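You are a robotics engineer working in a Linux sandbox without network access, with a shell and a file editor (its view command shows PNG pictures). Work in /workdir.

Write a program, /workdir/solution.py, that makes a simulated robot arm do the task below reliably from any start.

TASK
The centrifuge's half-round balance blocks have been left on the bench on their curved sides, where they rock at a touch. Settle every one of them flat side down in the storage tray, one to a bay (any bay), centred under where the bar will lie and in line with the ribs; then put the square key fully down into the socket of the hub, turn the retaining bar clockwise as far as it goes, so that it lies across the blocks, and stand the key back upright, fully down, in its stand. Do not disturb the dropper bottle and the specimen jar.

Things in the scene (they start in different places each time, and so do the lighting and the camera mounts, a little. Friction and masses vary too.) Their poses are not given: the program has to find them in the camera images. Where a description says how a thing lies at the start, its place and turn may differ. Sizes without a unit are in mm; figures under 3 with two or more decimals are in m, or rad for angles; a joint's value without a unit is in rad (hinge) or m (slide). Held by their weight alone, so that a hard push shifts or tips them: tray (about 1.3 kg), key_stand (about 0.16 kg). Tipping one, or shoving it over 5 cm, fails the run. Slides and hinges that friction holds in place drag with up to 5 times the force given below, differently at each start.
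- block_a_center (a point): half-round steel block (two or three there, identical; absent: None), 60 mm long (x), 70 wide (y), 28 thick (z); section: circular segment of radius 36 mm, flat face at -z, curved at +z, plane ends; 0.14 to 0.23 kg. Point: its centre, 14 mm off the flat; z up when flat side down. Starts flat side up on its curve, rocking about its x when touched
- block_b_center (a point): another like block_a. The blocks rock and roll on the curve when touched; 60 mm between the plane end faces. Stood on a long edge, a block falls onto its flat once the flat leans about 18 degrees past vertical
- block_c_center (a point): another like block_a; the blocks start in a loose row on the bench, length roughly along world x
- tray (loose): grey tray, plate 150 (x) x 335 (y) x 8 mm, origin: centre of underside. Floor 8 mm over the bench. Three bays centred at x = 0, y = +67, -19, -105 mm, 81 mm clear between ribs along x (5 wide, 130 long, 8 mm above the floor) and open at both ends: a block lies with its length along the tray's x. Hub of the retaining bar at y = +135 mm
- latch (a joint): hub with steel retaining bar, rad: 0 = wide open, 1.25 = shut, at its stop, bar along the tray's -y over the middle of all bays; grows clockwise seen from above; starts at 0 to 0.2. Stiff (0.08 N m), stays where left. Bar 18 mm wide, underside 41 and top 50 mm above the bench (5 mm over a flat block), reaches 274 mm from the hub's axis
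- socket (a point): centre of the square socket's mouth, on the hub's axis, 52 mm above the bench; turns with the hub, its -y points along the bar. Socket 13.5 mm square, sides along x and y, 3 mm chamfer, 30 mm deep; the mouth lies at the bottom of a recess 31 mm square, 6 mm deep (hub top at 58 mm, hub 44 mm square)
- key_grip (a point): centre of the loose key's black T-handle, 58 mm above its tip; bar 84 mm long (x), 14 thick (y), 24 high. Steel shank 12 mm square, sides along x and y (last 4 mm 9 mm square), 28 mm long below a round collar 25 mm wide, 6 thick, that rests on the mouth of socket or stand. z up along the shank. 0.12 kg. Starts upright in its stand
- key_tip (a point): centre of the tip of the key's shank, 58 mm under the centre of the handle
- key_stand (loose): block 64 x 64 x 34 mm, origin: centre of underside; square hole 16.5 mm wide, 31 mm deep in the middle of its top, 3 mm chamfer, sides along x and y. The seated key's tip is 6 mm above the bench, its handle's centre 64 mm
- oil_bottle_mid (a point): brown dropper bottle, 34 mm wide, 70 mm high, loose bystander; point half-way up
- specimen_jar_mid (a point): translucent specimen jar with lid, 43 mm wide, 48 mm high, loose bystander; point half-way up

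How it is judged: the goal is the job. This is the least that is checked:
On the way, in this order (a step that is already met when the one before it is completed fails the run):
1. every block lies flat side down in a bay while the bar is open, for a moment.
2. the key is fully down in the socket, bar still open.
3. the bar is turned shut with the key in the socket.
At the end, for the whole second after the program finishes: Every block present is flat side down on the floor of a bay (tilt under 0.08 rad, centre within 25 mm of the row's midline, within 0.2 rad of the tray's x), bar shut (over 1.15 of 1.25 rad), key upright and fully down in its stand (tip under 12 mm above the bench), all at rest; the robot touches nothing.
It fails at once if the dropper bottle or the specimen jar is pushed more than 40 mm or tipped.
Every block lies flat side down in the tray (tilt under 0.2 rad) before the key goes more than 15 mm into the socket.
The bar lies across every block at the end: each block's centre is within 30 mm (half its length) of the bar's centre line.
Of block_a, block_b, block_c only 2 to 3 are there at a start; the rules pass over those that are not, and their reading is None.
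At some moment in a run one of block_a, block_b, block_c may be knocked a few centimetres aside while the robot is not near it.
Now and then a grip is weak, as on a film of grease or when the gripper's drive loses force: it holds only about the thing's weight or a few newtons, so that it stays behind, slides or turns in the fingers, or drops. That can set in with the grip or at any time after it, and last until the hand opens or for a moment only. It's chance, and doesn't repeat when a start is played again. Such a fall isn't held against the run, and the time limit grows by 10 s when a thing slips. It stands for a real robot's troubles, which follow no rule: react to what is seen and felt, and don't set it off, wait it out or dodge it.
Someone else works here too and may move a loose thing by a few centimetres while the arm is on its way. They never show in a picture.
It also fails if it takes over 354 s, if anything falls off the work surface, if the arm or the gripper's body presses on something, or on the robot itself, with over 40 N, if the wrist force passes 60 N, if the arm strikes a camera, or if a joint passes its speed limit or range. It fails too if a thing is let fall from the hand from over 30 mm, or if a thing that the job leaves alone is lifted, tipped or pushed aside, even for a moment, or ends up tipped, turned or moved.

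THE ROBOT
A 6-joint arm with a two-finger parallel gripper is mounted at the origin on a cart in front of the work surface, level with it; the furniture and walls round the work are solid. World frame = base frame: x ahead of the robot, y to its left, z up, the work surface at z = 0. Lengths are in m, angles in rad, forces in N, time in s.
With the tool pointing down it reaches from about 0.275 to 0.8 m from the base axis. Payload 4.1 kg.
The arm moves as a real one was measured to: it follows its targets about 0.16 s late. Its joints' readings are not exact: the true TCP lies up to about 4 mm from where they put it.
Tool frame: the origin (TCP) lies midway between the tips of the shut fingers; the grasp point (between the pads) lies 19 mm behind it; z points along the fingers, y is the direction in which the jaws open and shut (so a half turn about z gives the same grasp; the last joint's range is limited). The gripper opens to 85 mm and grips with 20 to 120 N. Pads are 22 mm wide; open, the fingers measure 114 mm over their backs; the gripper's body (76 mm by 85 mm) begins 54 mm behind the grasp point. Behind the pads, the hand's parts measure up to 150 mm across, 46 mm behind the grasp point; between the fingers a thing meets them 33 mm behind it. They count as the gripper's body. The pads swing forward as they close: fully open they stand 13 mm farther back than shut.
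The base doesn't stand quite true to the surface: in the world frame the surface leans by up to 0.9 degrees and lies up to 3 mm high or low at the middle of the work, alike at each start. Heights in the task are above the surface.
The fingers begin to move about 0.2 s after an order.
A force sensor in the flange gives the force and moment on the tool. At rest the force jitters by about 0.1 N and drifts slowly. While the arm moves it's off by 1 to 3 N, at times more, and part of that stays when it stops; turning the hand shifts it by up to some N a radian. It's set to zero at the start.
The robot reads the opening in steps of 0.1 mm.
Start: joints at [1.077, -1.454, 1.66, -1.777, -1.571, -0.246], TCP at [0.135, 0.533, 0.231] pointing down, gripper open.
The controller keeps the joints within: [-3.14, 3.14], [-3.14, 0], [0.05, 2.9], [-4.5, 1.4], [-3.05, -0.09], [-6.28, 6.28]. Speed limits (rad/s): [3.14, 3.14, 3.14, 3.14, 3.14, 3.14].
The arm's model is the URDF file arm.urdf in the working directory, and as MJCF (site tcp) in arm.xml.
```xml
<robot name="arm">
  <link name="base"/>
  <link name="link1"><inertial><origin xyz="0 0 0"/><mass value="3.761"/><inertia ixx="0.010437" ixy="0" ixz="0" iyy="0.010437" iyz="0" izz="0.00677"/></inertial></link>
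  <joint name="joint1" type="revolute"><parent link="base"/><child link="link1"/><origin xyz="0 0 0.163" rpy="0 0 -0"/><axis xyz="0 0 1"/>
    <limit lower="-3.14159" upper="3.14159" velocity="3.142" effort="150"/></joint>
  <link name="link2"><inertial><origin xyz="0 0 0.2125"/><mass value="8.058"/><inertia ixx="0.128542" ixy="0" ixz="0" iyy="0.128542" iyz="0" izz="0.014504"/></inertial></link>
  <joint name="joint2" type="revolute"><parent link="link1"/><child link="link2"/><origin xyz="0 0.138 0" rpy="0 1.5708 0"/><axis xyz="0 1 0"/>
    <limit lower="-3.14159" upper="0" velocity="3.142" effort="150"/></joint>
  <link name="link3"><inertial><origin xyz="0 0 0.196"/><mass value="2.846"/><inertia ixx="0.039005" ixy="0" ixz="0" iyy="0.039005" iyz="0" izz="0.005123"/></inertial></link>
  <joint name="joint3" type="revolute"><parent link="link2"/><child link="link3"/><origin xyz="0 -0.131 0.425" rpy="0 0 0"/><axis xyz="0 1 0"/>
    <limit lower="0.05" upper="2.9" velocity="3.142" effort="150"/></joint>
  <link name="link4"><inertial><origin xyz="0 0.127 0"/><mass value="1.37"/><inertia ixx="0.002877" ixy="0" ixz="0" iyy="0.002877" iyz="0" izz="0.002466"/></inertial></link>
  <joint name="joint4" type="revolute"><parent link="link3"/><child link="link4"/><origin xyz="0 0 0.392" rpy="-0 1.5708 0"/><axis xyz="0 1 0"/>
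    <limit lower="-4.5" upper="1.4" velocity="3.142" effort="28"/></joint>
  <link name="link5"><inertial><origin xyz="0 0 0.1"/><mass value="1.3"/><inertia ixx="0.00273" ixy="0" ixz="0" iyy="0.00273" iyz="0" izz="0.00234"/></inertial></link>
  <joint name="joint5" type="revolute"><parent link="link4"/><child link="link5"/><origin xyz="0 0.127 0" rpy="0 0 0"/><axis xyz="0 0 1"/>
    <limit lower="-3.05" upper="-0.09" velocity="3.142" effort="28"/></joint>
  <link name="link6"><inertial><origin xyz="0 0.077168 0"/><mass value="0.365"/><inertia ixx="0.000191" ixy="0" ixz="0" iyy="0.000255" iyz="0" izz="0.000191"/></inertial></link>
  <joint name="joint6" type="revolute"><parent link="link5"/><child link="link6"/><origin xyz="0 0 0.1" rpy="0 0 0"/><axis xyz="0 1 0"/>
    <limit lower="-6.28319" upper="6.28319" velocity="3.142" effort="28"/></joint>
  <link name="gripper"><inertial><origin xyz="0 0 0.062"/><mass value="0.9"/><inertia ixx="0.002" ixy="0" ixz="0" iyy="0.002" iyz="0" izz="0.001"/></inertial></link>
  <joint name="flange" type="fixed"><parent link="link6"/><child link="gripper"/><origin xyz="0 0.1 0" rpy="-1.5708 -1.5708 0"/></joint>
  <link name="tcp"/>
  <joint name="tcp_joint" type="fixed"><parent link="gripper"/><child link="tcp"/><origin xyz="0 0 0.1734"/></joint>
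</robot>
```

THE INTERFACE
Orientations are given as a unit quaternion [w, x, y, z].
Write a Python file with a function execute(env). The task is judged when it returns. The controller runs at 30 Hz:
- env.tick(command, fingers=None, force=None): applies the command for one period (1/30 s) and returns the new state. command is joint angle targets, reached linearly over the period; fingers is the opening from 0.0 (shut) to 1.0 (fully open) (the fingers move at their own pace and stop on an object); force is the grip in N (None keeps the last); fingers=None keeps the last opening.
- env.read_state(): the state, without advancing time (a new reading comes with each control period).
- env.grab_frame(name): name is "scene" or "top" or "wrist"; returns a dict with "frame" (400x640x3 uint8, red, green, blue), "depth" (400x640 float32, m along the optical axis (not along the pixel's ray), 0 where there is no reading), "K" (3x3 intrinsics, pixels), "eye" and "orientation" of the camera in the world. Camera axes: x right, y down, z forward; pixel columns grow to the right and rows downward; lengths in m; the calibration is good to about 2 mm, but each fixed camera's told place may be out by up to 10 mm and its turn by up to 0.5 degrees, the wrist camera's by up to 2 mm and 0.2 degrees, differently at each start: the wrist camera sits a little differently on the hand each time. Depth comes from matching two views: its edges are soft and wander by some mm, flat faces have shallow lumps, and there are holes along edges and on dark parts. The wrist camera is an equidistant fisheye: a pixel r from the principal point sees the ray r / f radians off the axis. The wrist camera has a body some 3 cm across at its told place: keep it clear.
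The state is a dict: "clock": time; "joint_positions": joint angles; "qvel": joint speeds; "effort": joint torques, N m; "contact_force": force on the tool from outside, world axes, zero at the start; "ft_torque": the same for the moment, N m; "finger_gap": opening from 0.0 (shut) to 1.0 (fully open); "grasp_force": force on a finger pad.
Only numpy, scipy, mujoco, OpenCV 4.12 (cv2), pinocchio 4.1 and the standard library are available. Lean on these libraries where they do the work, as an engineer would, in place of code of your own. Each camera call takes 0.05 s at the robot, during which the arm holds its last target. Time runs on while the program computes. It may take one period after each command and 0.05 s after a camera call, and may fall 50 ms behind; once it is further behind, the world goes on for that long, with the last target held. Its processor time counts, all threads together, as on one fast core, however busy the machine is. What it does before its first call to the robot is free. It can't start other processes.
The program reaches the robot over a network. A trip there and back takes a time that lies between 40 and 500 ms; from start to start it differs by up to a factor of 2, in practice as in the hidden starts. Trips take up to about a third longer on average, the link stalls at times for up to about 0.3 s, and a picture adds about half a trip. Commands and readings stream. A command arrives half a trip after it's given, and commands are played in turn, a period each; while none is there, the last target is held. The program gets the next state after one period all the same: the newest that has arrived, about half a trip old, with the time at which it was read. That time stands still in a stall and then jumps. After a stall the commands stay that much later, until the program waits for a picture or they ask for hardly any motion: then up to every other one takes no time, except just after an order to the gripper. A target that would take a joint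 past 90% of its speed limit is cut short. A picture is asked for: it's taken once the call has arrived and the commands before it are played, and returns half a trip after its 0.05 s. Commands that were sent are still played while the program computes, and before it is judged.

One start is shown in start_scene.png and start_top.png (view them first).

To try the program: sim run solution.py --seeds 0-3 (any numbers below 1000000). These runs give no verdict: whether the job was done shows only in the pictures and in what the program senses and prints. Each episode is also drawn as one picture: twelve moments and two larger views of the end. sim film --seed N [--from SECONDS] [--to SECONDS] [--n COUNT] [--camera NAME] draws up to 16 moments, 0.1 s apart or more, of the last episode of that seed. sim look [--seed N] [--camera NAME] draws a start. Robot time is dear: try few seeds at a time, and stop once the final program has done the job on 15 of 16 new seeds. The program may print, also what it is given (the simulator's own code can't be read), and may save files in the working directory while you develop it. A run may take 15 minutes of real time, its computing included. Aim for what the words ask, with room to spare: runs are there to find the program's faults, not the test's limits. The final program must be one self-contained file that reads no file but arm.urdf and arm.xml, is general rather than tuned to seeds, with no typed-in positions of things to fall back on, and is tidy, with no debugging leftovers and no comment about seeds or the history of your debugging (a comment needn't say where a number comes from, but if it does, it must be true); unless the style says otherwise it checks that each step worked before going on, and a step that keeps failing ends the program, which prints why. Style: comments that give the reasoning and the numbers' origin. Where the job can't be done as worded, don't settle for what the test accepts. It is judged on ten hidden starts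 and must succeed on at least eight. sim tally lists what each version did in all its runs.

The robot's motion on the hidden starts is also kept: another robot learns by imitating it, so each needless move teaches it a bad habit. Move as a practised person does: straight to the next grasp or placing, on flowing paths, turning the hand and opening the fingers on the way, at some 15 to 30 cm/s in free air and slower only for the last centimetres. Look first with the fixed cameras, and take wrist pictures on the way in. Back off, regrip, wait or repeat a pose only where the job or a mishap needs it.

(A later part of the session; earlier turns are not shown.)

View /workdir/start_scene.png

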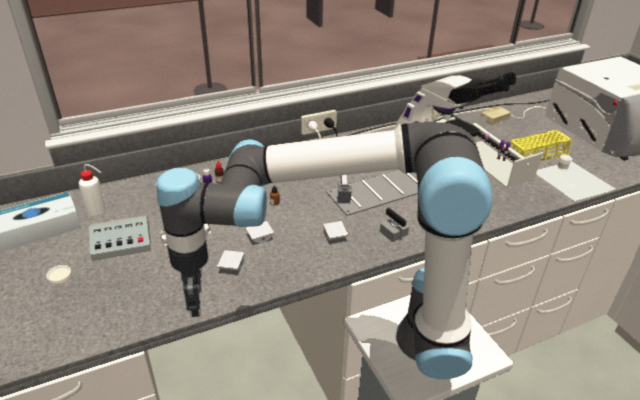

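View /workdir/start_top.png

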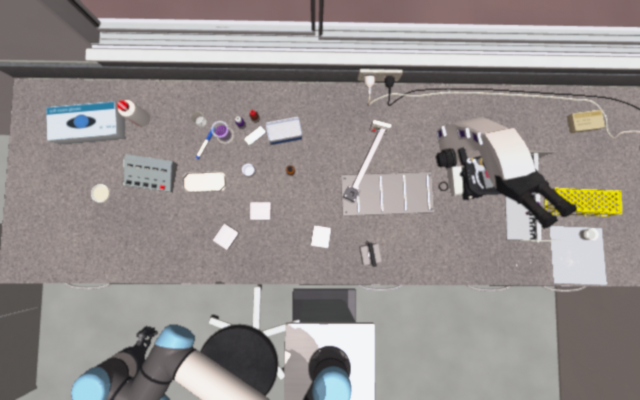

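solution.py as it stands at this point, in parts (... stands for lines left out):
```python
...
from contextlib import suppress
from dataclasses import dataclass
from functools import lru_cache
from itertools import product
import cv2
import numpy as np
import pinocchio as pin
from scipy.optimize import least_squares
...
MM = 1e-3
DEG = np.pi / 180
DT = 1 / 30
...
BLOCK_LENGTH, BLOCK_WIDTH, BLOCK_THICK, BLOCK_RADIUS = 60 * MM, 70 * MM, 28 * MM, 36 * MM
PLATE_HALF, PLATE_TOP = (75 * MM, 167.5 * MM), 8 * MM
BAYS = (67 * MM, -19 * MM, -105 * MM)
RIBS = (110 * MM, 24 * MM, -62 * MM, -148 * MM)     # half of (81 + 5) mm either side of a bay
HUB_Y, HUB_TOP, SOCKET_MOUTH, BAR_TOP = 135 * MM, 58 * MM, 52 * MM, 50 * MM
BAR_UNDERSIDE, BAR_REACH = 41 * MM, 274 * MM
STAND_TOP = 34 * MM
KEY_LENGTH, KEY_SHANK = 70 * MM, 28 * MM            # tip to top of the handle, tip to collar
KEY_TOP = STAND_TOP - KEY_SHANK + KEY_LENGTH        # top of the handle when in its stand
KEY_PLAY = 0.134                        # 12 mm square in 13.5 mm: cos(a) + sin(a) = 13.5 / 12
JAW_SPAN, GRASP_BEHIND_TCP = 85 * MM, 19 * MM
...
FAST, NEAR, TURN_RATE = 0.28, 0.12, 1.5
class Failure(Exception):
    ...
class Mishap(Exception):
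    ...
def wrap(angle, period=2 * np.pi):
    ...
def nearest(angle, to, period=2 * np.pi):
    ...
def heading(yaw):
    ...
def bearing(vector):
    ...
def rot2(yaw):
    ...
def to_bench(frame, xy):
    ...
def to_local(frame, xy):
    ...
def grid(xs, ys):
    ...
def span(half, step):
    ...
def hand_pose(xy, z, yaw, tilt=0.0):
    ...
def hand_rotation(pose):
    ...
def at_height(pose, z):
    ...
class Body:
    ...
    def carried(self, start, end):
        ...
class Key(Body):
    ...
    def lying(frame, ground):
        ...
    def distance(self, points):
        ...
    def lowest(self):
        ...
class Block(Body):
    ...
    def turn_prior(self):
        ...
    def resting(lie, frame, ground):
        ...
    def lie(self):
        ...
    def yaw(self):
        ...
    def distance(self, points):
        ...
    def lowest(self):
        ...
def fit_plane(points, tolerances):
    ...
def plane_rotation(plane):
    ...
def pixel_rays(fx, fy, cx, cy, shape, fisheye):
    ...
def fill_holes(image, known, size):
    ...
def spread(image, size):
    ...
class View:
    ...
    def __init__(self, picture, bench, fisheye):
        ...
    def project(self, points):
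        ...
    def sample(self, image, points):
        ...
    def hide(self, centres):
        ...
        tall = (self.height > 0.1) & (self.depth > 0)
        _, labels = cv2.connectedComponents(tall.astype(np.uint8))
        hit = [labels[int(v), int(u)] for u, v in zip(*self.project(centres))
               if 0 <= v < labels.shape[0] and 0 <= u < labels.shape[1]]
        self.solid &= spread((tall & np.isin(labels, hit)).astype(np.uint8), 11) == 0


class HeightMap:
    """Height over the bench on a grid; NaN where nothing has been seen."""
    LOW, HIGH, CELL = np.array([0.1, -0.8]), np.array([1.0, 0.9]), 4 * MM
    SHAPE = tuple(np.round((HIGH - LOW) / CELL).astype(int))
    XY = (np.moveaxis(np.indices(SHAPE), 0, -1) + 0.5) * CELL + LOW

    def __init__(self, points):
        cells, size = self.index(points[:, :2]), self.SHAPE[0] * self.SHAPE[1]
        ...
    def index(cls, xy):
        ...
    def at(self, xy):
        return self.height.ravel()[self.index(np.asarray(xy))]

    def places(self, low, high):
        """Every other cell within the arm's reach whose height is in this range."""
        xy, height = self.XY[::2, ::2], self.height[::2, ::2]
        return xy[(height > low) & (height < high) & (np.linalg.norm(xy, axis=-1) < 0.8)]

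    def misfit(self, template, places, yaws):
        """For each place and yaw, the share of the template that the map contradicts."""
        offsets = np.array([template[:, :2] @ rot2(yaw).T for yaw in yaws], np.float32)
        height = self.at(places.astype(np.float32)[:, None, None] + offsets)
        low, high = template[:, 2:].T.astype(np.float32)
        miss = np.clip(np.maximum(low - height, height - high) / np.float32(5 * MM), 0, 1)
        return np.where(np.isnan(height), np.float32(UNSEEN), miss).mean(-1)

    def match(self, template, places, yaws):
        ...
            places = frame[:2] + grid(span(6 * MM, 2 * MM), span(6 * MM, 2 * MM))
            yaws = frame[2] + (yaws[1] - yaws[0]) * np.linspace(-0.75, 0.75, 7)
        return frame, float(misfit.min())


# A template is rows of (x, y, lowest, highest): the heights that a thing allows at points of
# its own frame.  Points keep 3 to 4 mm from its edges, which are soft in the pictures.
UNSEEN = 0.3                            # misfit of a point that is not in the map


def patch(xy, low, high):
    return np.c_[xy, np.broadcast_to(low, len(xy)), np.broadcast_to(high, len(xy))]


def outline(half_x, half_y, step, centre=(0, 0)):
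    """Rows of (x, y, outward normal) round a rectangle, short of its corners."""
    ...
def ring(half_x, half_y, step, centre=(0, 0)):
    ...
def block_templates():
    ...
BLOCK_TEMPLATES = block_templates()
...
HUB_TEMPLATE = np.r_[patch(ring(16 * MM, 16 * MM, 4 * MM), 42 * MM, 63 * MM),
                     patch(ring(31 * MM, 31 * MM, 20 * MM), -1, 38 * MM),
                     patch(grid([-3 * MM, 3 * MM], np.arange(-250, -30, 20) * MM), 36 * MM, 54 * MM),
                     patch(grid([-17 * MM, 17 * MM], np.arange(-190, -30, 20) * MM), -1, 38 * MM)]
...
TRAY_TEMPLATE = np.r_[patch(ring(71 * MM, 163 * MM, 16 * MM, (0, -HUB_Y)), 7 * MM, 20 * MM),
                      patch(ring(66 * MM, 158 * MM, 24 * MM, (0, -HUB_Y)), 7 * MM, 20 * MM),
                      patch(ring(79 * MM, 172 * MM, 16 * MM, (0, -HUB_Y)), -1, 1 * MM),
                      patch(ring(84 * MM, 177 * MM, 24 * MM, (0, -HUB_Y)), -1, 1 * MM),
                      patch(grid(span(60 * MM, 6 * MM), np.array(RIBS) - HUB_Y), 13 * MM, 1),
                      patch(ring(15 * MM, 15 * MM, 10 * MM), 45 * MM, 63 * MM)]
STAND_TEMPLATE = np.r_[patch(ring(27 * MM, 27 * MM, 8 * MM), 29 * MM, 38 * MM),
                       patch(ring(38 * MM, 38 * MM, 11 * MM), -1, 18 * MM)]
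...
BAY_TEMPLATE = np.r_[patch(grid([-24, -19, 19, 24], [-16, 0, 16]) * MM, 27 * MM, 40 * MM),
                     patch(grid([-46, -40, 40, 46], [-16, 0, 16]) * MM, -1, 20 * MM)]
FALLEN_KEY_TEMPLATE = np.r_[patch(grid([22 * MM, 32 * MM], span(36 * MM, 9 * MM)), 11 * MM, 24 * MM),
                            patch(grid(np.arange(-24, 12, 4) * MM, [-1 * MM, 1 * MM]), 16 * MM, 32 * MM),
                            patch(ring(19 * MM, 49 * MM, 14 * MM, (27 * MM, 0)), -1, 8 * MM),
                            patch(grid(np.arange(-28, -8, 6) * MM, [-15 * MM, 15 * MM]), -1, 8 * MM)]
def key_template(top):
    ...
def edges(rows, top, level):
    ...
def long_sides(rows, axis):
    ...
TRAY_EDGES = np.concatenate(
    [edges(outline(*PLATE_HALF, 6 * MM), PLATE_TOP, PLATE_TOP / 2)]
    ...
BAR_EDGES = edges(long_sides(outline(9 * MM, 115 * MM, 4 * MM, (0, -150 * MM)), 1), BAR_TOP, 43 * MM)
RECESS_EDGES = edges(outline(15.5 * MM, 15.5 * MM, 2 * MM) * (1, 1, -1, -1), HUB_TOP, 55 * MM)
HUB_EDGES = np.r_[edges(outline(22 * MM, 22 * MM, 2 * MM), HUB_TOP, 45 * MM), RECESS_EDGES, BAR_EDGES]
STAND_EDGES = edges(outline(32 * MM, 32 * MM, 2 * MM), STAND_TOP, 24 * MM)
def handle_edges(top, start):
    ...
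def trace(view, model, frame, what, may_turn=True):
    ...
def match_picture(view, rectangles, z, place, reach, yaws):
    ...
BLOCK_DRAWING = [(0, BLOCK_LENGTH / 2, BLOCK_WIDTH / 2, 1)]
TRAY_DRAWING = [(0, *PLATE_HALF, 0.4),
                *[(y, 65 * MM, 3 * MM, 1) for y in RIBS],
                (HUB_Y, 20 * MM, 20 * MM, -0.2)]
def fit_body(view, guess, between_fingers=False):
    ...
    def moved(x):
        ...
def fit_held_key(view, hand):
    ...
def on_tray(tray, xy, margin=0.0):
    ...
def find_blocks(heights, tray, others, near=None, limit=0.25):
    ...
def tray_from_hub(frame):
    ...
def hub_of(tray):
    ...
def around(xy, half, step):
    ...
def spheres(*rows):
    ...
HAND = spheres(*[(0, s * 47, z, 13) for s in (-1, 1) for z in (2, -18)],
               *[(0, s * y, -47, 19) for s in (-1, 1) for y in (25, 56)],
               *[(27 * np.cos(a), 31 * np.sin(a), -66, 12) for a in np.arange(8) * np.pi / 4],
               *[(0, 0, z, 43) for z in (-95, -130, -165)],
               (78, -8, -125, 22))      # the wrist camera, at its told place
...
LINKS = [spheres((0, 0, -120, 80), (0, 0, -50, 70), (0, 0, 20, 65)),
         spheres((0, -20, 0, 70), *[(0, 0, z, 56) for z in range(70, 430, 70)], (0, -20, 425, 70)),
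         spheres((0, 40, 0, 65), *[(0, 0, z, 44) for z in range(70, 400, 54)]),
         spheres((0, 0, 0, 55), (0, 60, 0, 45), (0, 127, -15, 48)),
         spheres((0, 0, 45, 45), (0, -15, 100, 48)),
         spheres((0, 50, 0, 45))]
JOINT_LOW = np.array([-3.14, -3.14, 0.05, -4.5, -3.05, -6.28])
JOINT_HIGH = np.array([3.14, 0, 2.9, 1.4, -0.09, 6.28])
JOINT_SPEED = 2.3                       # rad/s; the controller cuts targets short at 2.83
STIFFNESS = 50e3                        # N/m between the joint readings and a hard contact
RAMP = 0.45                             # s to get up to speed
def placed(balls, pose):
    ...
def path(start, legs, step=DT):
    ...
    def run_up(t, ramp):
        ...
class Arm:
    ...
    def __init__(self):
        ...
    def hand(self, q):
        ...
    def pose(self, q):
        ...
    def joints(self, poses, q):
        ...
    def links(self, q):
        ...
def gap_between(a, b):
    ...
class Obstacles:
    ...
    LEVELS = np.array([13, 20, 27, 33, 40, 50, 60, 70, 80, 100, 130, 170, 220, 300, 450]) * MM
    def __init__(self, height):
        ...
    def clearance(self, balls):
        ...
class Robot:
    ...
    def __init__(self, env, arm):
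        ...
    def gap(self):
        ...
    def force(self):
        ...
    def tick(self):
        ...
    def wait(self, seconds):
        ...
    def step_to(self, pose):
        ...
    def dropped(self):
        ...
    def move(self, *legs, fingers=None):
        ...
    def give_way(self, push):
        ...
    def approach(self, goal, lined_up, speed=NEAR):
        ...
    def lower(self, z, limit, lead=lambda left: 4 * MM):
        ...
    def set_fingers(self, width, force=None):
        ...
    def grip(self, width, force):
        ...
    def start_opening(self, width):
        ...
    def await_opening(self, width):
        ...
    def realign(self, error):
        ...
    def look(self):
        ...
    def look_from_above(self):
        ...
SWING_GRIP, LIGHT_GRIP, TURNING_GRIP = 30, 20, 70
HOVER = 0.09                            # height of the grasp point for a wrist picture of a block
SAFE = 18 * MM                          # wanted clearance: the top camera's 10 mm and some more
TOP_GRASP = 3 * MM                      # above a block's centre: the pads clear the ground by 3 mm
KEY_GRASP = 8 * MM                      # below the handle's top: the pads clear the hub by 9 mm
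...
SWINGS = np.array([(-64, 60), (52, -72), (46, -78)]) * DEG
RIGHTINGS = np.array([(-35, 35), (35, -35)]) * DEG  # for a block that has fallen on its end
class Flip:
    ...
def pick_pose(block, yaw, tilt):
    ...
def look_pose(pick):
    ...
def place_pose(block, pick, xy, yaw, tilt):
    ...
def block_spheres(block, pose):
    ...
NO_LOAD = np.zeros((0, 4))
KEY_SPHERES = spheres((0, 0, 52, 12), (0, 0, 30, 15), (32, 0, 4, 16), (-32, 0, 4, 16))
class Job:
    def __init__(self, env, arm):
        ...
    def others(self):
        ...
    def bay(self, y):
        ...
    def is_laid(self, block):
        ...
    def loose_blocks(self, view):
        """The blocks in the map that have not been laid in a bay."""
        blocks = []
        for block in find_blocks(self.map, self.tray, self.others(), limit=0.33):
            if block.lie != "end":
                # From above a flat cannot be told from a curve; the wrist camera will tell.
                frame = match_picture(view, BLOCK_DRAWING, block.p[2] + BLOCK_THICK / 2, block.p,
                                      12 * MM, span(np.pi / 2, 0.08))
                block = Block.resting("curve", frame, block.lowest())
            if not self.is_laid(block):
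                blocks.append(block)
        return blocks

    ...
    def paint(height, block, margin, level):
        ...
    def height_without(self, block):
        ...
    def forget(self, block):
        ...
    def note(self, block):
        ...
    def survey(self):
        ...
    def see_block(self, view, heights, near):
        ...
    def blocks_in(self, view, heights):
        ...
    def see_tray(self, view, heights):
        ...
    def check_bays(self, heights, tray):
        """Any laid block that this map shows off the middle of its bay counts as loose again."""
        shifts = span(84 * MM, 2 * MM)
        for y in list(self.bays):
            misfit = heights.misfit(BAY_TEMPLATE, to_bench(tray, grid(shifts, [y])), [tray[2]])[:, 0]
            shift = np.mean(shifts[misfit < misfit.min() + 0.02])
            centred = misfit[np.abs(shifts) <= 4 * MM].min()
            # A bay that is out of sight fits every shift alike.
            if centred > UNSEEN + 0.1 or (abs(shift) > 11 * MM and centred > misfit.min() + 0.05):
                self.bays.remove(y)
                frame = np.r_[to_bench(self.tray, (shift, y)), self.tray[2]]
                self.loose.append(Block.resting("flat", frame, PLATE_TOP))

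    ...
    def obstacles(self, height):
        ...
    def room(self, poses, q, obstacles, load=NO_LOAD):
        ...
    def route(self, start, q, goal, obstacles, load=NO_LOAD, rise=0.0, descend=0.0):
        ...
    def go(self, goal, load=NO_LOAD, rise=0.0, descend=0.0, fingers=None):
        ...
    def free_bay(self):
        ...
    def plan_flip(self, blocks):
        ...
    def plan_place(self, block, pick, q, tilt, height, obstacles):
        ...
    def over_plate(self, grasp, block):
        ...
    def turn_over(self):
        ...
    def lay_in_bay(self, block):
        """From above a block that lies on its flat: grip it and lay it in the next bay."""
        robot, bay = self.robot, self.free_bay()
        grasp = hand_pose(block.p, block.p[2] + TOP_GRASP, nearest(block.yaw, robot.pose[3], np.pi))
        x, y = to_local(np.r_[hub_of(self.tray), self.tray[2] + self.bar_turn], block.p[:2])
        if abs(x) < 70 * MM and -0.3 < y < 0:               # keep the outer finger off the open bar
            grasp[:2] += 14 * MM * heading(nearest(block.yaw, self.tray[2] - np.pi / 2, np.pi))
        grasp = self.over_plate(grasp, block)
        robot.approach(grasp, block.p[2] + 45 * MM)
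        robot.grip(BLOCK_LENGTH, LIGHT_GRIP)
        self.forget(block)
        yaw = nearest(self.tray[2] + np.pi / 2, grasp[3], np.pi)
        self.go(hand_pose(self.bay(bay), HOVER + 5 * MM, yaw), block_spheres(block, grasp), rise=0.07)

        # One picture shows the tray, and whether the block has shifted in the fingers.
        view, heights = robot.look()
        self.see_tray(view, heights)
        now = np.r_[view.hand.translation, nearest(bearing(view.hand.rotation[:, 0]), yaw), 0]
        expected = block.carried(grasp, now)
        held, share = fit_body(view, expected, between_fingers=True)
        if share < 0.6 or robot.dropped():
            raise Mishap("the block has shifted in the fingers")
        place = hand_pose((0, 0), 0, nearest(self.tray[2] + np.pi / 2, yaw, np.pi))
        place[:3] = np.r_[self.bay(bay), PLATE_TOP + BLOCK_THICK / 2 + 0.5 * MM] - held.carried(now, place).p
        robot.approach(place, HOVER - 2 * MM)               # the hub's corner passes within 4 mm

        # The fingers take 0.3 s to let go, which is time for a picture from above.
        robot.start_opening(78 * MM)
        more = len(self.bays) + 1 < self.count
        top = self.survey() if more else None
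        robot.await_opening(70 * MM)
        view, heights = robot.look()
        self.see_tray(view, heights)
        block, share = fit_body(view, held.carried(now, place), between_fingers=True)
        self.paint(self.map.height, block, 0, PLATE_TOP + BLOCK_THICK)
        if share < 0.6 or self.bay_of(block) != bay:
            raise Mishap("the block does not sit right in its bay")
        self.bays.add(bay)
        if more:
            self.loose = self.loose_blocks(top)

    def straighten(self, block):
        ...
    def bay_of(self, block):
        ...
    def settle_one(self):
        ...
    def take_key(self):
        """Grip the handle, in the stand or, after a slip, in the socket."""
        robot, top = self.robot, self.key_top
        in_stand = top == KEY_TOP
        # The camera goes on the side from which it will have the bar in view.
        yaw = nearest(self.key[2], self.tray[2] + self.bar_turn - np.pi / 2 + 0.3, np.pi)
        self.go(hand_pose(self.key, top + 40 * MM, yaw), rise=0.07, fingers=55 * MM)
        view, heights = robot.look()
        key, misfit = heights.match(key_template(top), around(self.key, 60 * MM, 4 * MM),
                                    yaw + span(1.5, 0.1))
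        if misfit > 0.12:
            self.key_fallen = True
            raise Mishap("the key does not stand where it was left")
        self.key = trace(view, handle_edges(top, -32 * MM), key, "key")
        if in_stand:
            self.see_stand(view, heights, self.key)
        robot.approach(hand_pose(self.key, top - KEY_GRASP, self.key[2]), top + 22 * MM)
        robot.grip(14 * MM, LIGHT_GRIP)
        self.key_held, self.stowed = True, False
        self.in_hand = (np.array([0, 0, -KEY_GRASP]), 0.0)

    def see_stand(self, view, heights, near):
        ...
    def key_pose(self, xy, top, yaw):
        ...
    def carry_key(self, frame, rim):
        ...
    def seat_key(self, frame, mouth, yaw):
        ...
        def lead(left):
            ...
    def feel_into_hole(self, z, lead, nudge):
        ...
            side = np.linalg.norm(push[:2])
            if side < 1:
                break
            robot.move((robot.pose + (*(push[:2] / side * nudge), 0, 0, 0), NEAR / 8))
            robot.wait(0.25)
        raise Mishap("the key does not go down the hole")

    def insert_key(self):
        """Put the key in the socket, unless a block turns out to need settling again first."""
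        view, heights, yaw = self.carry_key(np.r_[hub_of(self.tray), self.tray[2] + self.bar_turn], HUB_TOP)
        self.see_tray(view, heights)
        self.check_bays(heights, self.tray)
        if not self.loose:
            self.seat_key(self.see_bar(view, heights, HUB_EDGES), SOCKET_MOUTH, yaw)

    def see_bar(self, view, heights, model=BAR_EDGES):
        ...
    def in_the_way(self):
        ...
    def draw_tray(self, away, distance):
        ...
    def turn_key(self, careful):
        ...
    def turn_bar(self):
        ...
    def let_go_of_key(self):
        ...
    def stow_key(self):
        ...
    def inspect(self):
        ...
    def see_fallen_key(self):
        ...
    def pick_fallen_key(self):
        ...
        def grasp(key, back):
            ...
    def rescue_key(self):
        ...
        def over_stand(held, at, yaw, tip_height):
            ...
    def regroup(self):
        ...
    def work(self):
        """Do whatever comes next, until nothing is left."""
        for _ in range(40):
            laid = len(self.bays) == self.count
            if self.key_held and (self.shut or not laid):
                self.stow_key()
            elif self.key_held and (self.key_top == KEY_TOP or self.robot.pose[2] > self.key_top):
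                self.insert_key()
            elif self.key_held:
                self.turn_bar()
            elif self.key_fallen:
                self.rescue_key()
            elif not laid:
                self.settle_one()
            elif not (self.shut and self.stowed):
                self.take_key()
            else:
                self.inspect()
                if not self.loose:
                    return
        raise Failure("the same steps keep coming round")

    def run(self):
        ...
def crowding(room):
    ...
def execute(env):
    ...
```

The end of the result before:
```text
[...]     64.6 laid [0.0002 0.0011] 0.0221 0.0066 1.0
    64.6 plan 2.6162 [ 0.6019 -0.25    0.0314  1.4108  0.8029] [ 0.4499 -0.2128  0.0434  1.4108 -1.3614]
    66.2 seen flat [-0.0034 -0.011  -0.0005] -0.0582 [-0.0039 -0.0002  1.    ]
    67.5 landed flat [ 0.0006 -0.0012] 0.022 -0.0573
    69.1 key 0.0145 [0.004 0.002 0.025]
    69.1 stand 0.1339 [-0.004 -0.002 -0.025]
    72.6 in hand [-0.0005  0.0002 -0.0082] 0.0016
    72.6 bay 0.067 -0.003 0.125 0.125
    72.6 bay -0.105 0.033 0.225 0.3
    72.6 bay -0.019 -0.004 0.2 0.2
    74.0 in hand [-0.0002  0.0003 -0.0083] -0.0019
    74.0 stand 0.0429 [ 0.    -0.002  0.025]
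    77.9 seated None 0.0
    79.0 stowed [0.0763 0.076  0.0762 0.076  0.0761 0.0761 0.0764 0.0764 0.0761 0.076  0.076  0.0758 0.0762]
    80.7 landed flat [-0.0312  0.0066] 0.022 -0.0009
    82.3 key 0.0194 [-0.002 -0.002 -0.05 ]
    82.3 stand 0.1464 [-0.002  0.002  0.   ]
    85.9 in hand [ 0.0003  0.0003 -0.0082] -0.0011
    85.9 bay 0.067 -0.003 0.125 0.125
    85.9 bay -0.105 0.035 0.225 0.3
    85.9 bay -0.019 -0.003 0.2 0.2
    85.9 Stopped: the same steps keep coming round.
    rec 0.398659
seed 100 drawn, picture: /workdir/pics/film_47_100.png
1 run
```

```bash
cd /workdir && cat dev/frames.py dev/replay.py; python3 - <<'EOF'
import pickle
f,t,e=pickle.load(open('/workdir/dev/runs/0.398659.pkl','rb'))
for i,x in enumerate(f): print(i,x['name'],round(x['t'],1))
EOF
```

```text
import sys;sys.path.insert(0,'.')
from util import *
def rid(s):
    return open('dev/starts/index.txt').readlines()[int(s)].split()[-1] if s.isdigit() else s
def load(s): return pickle.load(open('dev/runs/%s.pkl'%rid(s),'rb'))
if __name__=='__main__':
    fr,ticks,ev=load(sys.argv[1])
    idx=[int(i) for i in sys.argv[2].split(',')] if len(sys.argv)>2 else range(len(fr))
    print([(i,f['name'],round(f['t'],1)) for i,f in enumerate(fr)])
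    ims=[]
    for i in idx:
        f=fr[i];im=np.hstack([f['frame'][...,::-1],cm(cloud(f)[...,2],-.01,.16)]).copy();cv2.putText(im,'%d %.1f'%(i,f['t']),(5,20),0,.7,(0,255,255),2);ims.append(im)
    cv2.imwrite('dev/a.png',np.vstack(ims))
import sys;sys.path.insert(0,'.')
from frames import *
import solution as S
np.set_printoptions(precision=4, suppress=True, linewidth=200)
class End(Exception): pass
class Replay:
    def __init__(s,name): s.ev=load(name)[2]; s.i=0; s.st=s.ev[0][1]; s.n=-1
    def read_state(s):
        if s.i<len(s.ev) and s.ev[s.i][0]=='state': s.st=s.ev[s.i][1]; s.i+=1
        return s.st
    def tick(s,q,fingers=None,force=None):
        if s.i<len(s.ev) and s.ev[s.i][0]=='tick': s.st=s.ev[s.i][1]; s.i+=1
        return s.st
    def grab_frame(s,n):
        while s.i<len(s.ev):
            k,v=s.ev[s.i]; s.i+=1
            if k=='frame':
                s.n+=1
                if v['name']==n: return v
            else: s.st=v
        raise End()
def views(name):
    fr=load(name)[0]; pl=S.View(fr[0],S.pin.SE3.Identity(),True).plane; B=S.pin.SE3(S.plane_rotation(pl),np.array([0,0,pl[2]]))
    return lambda i: S.View(fr[i],B,fr[i]['name']=='wrist')
if __name__=='__main__':
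    import traceback
    j=S.Job(Replay(sys.argv[1]),S.Arm())
    try: j.run()
    except Exception: traceback.print_exc()
    print('tray',j.tray,'pose',j.robot.pose,j.robot.q)
    cv2.imwrite('dev/a.png',cv2.resize(cm(j.map.height[::-1,::-1],-.01,.1),None,fx=3,fy=3,interpolation=0))
0 wrist 0
1 top 0
2 wrist 2.8
3 wrist 9.1
4 wrist 13.8
5 top 15.3
6 wrist 15.7
7 wrist 18.1
8 wrist 24.8
9 wrist 29.2
10 top 30.7
11 wrist 31.1
12 wrist 33.9
13 wrist 40.2
14 wrist 45.0
15 wrist 46.9
16 wrist 48.7
17 wrist 52.2
18 wrist 53.6
19 wrist 58.4
20 wrist 59.8
21 wrist 62.6
22 top 64.1
23 wrist 64.6
24 wrist 66.2
25 wrist 67.5
26 wrist 69.1
27 wrist 72.6
28 wrist 74.0
29 wrist 79.0
30 wrist 80.7
31 wrist 82.3
32 wrist 85.9
```

```bash
cd /workdir && python3 dev/frames.py 0.398659 17,27,32 >/dev/null
```

View /workdir/dev/a.png

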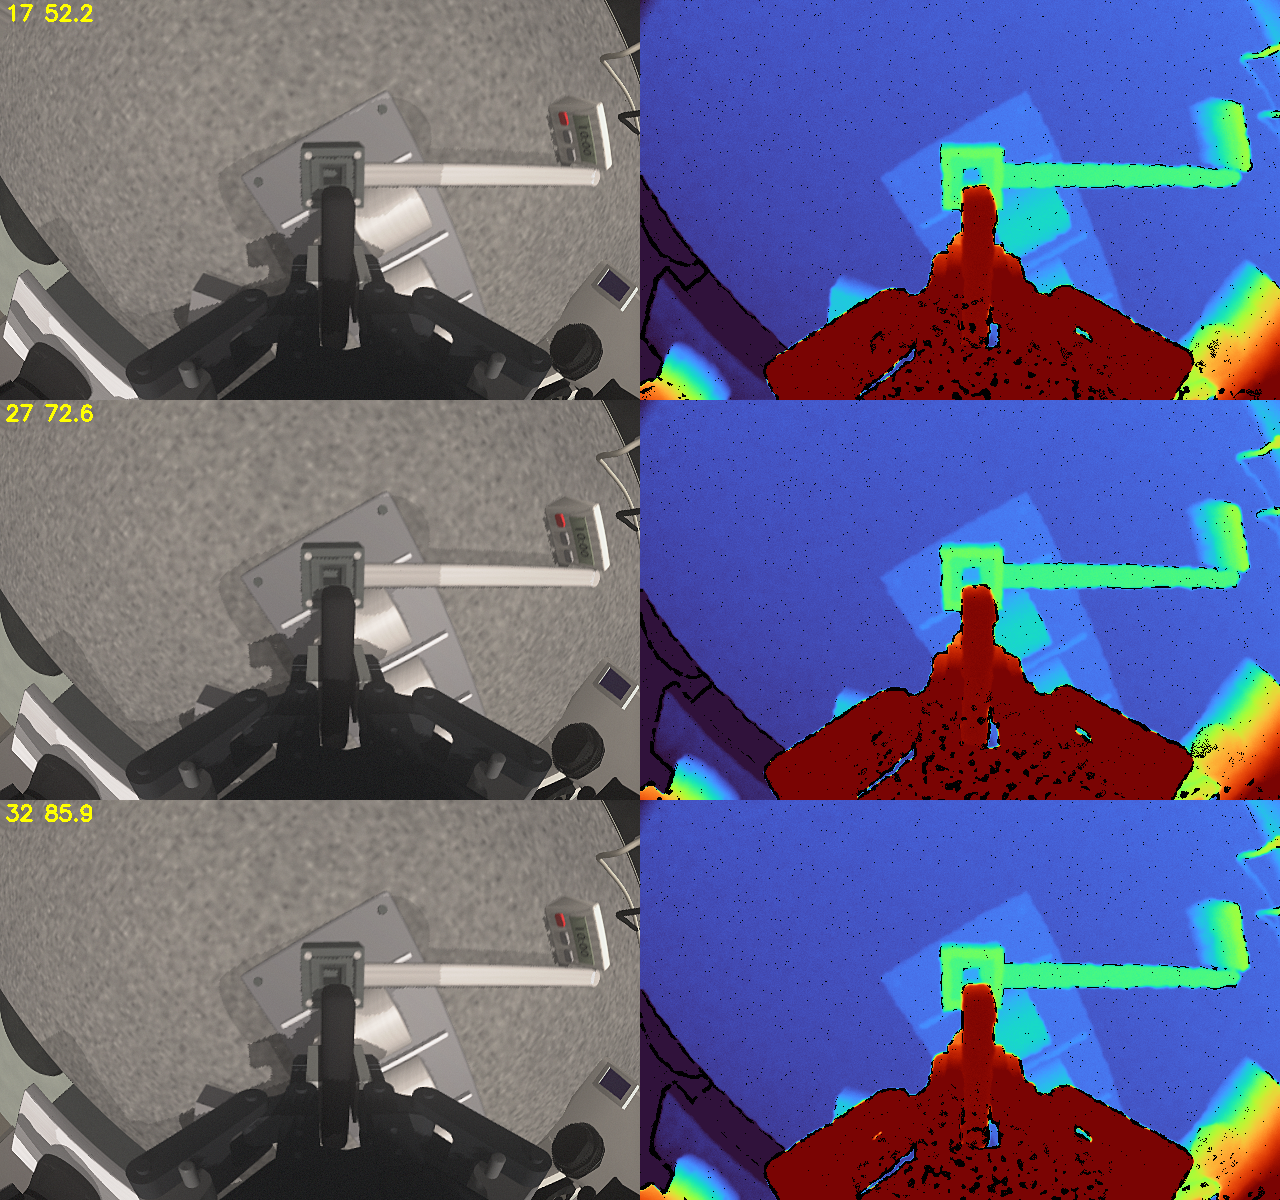

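```bash
cd /workdir && cat > dev/e1.py <<'EOF'
s = open('solution.py').read()
def r(a, b, n=1):
    global s
    assert s.count(a) == n, (s.count(a), a)
    s = s.replace(a, b)
r('''    def misfit(self, template, places, yaws):''','''    def misfit(self, template, places, yaws, unseen=UNSEEN):''')
r("np.float32(UNSEEN), miss)","np.float32(unseen), miss)")
r('''UNSEEN = 0.3                            # misfit of a point that is not in the map

''','')
r('''class HeightMap:
''','''UNSEEN = 0.3                            # misfit of a template's point that is not in the map


class HeightMap:
''')
r('''            misfit = heights.misfit(BAY_TEMPLATE, to_bench(tray, grid(shifts, [y])), [tray[2]])[:, 0]
            shift = np.mean(shifts[misfit < misfit.min() + 0.02])
            centred = misfit[np.abs(shifts) <= 4 * MM].min()
            # A bay that is out of sight fits every shift alike.
            if centred > UNSEEN + 0.1 or (abs(shift) > 11 * MM and centred > misfit.min() + 0.05):
''','''            places = to_bench(tray, grid(shifts, [y]))
            misfit = heights.misfit(BAY_TEMPLATE, places, [tray[2]])[:, 0]
            shift = np.mean(shifts[misfit < misfit.min() + 0.02])
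            # The hand may hide much of a bay, so only what is seen counts against the middle.
            against = heights.misfit(BAY_TEMPLATE, places[np.abs(shifts) <= 4 * MM], [tray[2]], unseen=0).min()
            if against > 0.4 or (against > 0.08 and abs(shift) > 11 * MM):
''')
r('''            if block.lie != "end":
                # From above a flat cannot be told from a curve; the wrist camera will tell.
''','''            if block.lie != "end":
                # From above a flat cannot be told from a curve; the wrist camera will tell.
                lie = "flat" if on_tray(self.tray, block.p[:2]) else "curve"
''')
r('''Block.resting("curve", frame, block.lowest())''','''Block.resting(lie, frame, block.lowest())''')
r('''            raise Mishap("the block has shifted in the fingers")
''','''            raise Mishap("the block has shifted in the fingers")
        self.check_bays(heights, self.tray)
''')
r('''        self.key = trace(view, handle_edges(top, -32 * MM), key, "key")
        if in_stand:
            self.see_stand(view, heights, self.key)
''','''        self.key = trace(view, handle_edges(top, -32 * MM), key, "key")
        if in_stand:
            self.see_stand(view, heights, self.key)
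            self.check_bays(heights, self.tray)
            if self.loose:                                  # blocks come first
                return
''')
open('solution.py', 'w').write(s)
EOF
python3 dev/e1.py; ls -lt dev/runs | head -30; cat > dev/t13.py <<'EOF'
import sys;sys.path.insert(0,'.')
from replay import *
import glob,inspect,os
from solution import MM
orig=S.Job.check_bays
def cb(self,heights,tray):
    who=inspect.stack()[1].function
    shifts=S.span(84*MM,2*MM); o=[]
    for y in sorted(self.bays)[::-1]:
        places=S.to_bench(tray,S.grid(shifts,[y]))
        m=heights.misfit(S.BAY_TEMPLATE,places,[tray[2]])[:,0]
        sh=np.mean(shifts[m<m.min()+.02]); c=places[np.abs(shifts)<=4*MM]
        ag=heights.misfit(S.BAY_TEMPLATE,c,[tray[2]],unseen=0).min()
        seen=np.mean(~np.isnan(heights.at(S.to_bench(np.r_[c[2],tray[2]],S.BAY_TEMPLATE[:,:2]))))
        o.append('[%+4.0f ag %.2f seen %.2f%s]'%(sh/MM,ag,seen,' ALARM' if ag>.4 or (ag>.08 and abs(sh)>11*MM) else ''))
    if o: print('   ',who.ljust(11),*o)
    if who in('insert_key','inspect'): orig(self,heights,tray)
S.Job.check_bays=cb
for p in sorted(glob.glob('dev/runs/*.pkl'),key=os.path.getmtime)[::-1][:16]:
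    n=os.path.basename(p)[:-4]; print(n)
    try:
        j=S.Job(Replay(n),S.Arm()); j.work()
    except Exception as e: print('    end',repr(e))
EOF
python3 dev/t13.py
```

```text
total 565596
-rw-r--r-- 1 agent agent 60314347 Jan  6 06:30 0.398659.pkl
-rw-r--r-- 1 agent agent 53237664 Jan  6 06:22 0.427894.pkl
-rw-r--r-- 1 agent agent 54846072 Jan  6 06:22 0.431790.pkl
-rw-r--r-- 1 agent agent 40351253 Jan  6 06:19 0.432632.pkl
-rw-r--r-- 1 agent agent 58631724 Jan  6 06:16 0.408367.pkl
-rw-r--r-- 1 agent agent 42122846 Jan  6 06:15 0.404764.pkl
-rw-r--r-- 1 agent agent 60392119 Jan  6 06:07 0.406067.pkl
-rw-r--r-- 1 agent agent 32987148 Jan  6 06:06 0.411897.pkl
-rw-r--r-- 1 agent agent 40363879 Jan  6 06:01 0.429822.pkl
-rw-r--r-- 1 agent agent 40318925 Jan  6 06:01 0.418784.pkl
-rw-r--r-- 1 agent agent 38567069 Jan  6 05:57 0.430624.pkl
-rw-r--r-- 1 agent agent 31256492 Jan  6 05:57 0.427553.pkl
-rw-r--r-- 1 agent agent 25750353 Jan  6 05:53 0.416935.pkl
0.398659
    lay_in_bay  [ +22 ag 0.50 seen 1.00 ALARM]
    lay_in_bay  [ +21 ag 0.08 seen 0.25 ALARM] [  +1 ag 0.00 seen 1.00]
    take_key    [ +23 ag 0.42 seen 0.92 ALARM] [  +3 ag 0.00 seen 0.88] [  +2 ag 0.00 seen 0.92]
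    insert_key  [ +19 ag 0.25 seen 0.54 ALARM] [  -3 ag 0.00 seen 0.33] [ +31 ag 0.00 seen 0.00]
    lay_in_bay  [  +4 ag 0.00 seen 0.75] [ -48 ag 0.00 seen 0.00]
    end Failure('the fingers do not open')
0.427894
    lay_in_bay  [  +0 ag 0.00 seen 1.00]
    take_key    [  -8 ag 0.00 seen 0.12] [  +0 ag 0.00 seen 0.50]
    end Mishap('the load slipped out of the fingers')
0.431790
    lay_in_bay  [  +3 ag 0.00 seen 1.00]
    take_key    [  +1 ag 0.00 seen 0.50] [  +0 ag 0.00 seen 0.50]
    end Mishap('the load slipped out of the fingers')
0.432632
    lay_in_bay  [  +2 ag 0.00 seen 1.00]
    take_key    [ -27 ag 0.00 seen 0.00] [ -11 ag 0.00 seen 0.08]
    end Mishap('the load slipped out of the fingers')
0.408367
    end Mishap('the load slipped out of the fingers')
0.404764
    end Mishap('the load slipped out of the fingers')
0.406067
    end Mishap('the load slipped out of the fingers')
0.411897
    lay_in_bay  [  +1 ag 0.00 seen 1.00]
    take_key    [ -20 ag 0.00 seen 0.00] [  +5 ag 0.00 seen 0.42]
    insert_key  [  +0 ag 0.00 seen 0.54] [  -3 ag 0.00 seen 0.33]
Something stands in the bar's way: drawing the hub 31 mm away.
    inspect     [  +1 ag 0.10 seen 1.00] [  -1 ag 0.00 seen 1.00]
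0.429822
    lay_in_bay  [  +2 ag 0.00 seen 1.00]
    lay_in_bay  [  +1 ag 0.00 seen 0.17] [  +2 ag 0.00 seen 1.00]
    take_key    [ -21 ag 0.00 seen 0.00] [  +6 ag 0.04 seen 0.46] [  +2 ag 0.00 seen 0.88]
    insert_key  [  +2 ag 0.00 seen 0.67] [  -3 ag 0.00 seen 0.17] [ +79 ag 0.00 seen 0.00]
Something stands in the bar's way: drawing the hub 10 mm away.
    end Mishap('the key is not to be seen in the fingers')
0.418784
    lay_in_bay  [  -1 ag 0.00 seen 1.00]
    lay_in_bay  [  -2 ag 0.00 seen 0.21] [  +0 ag 0.00 seen 1.00]
    take_key    [  -1 ag 0.00 seen 0.50] [  -2 ag 0.00 seen 0.75] [  +1 ag 0.00 seen 1.00]
    insert_key  [  -3 ag 0.00 seen 1.00] [  -2 ag 0.00 seen 1.00] [  -4 ag 0.00 seen 1.00]
    inspect     [  -8 ag 0.15 seen 1.00] [  -1 ag 0.06 seen 0.79] [  -1 ag 0.04 seen 0.83]
0.430624
    end Mishap('the hand ran into something')
0.427553
    end Mishap('the hand ran into something')
0.416935
    end Mishap('the tray is not where it was expected')
```

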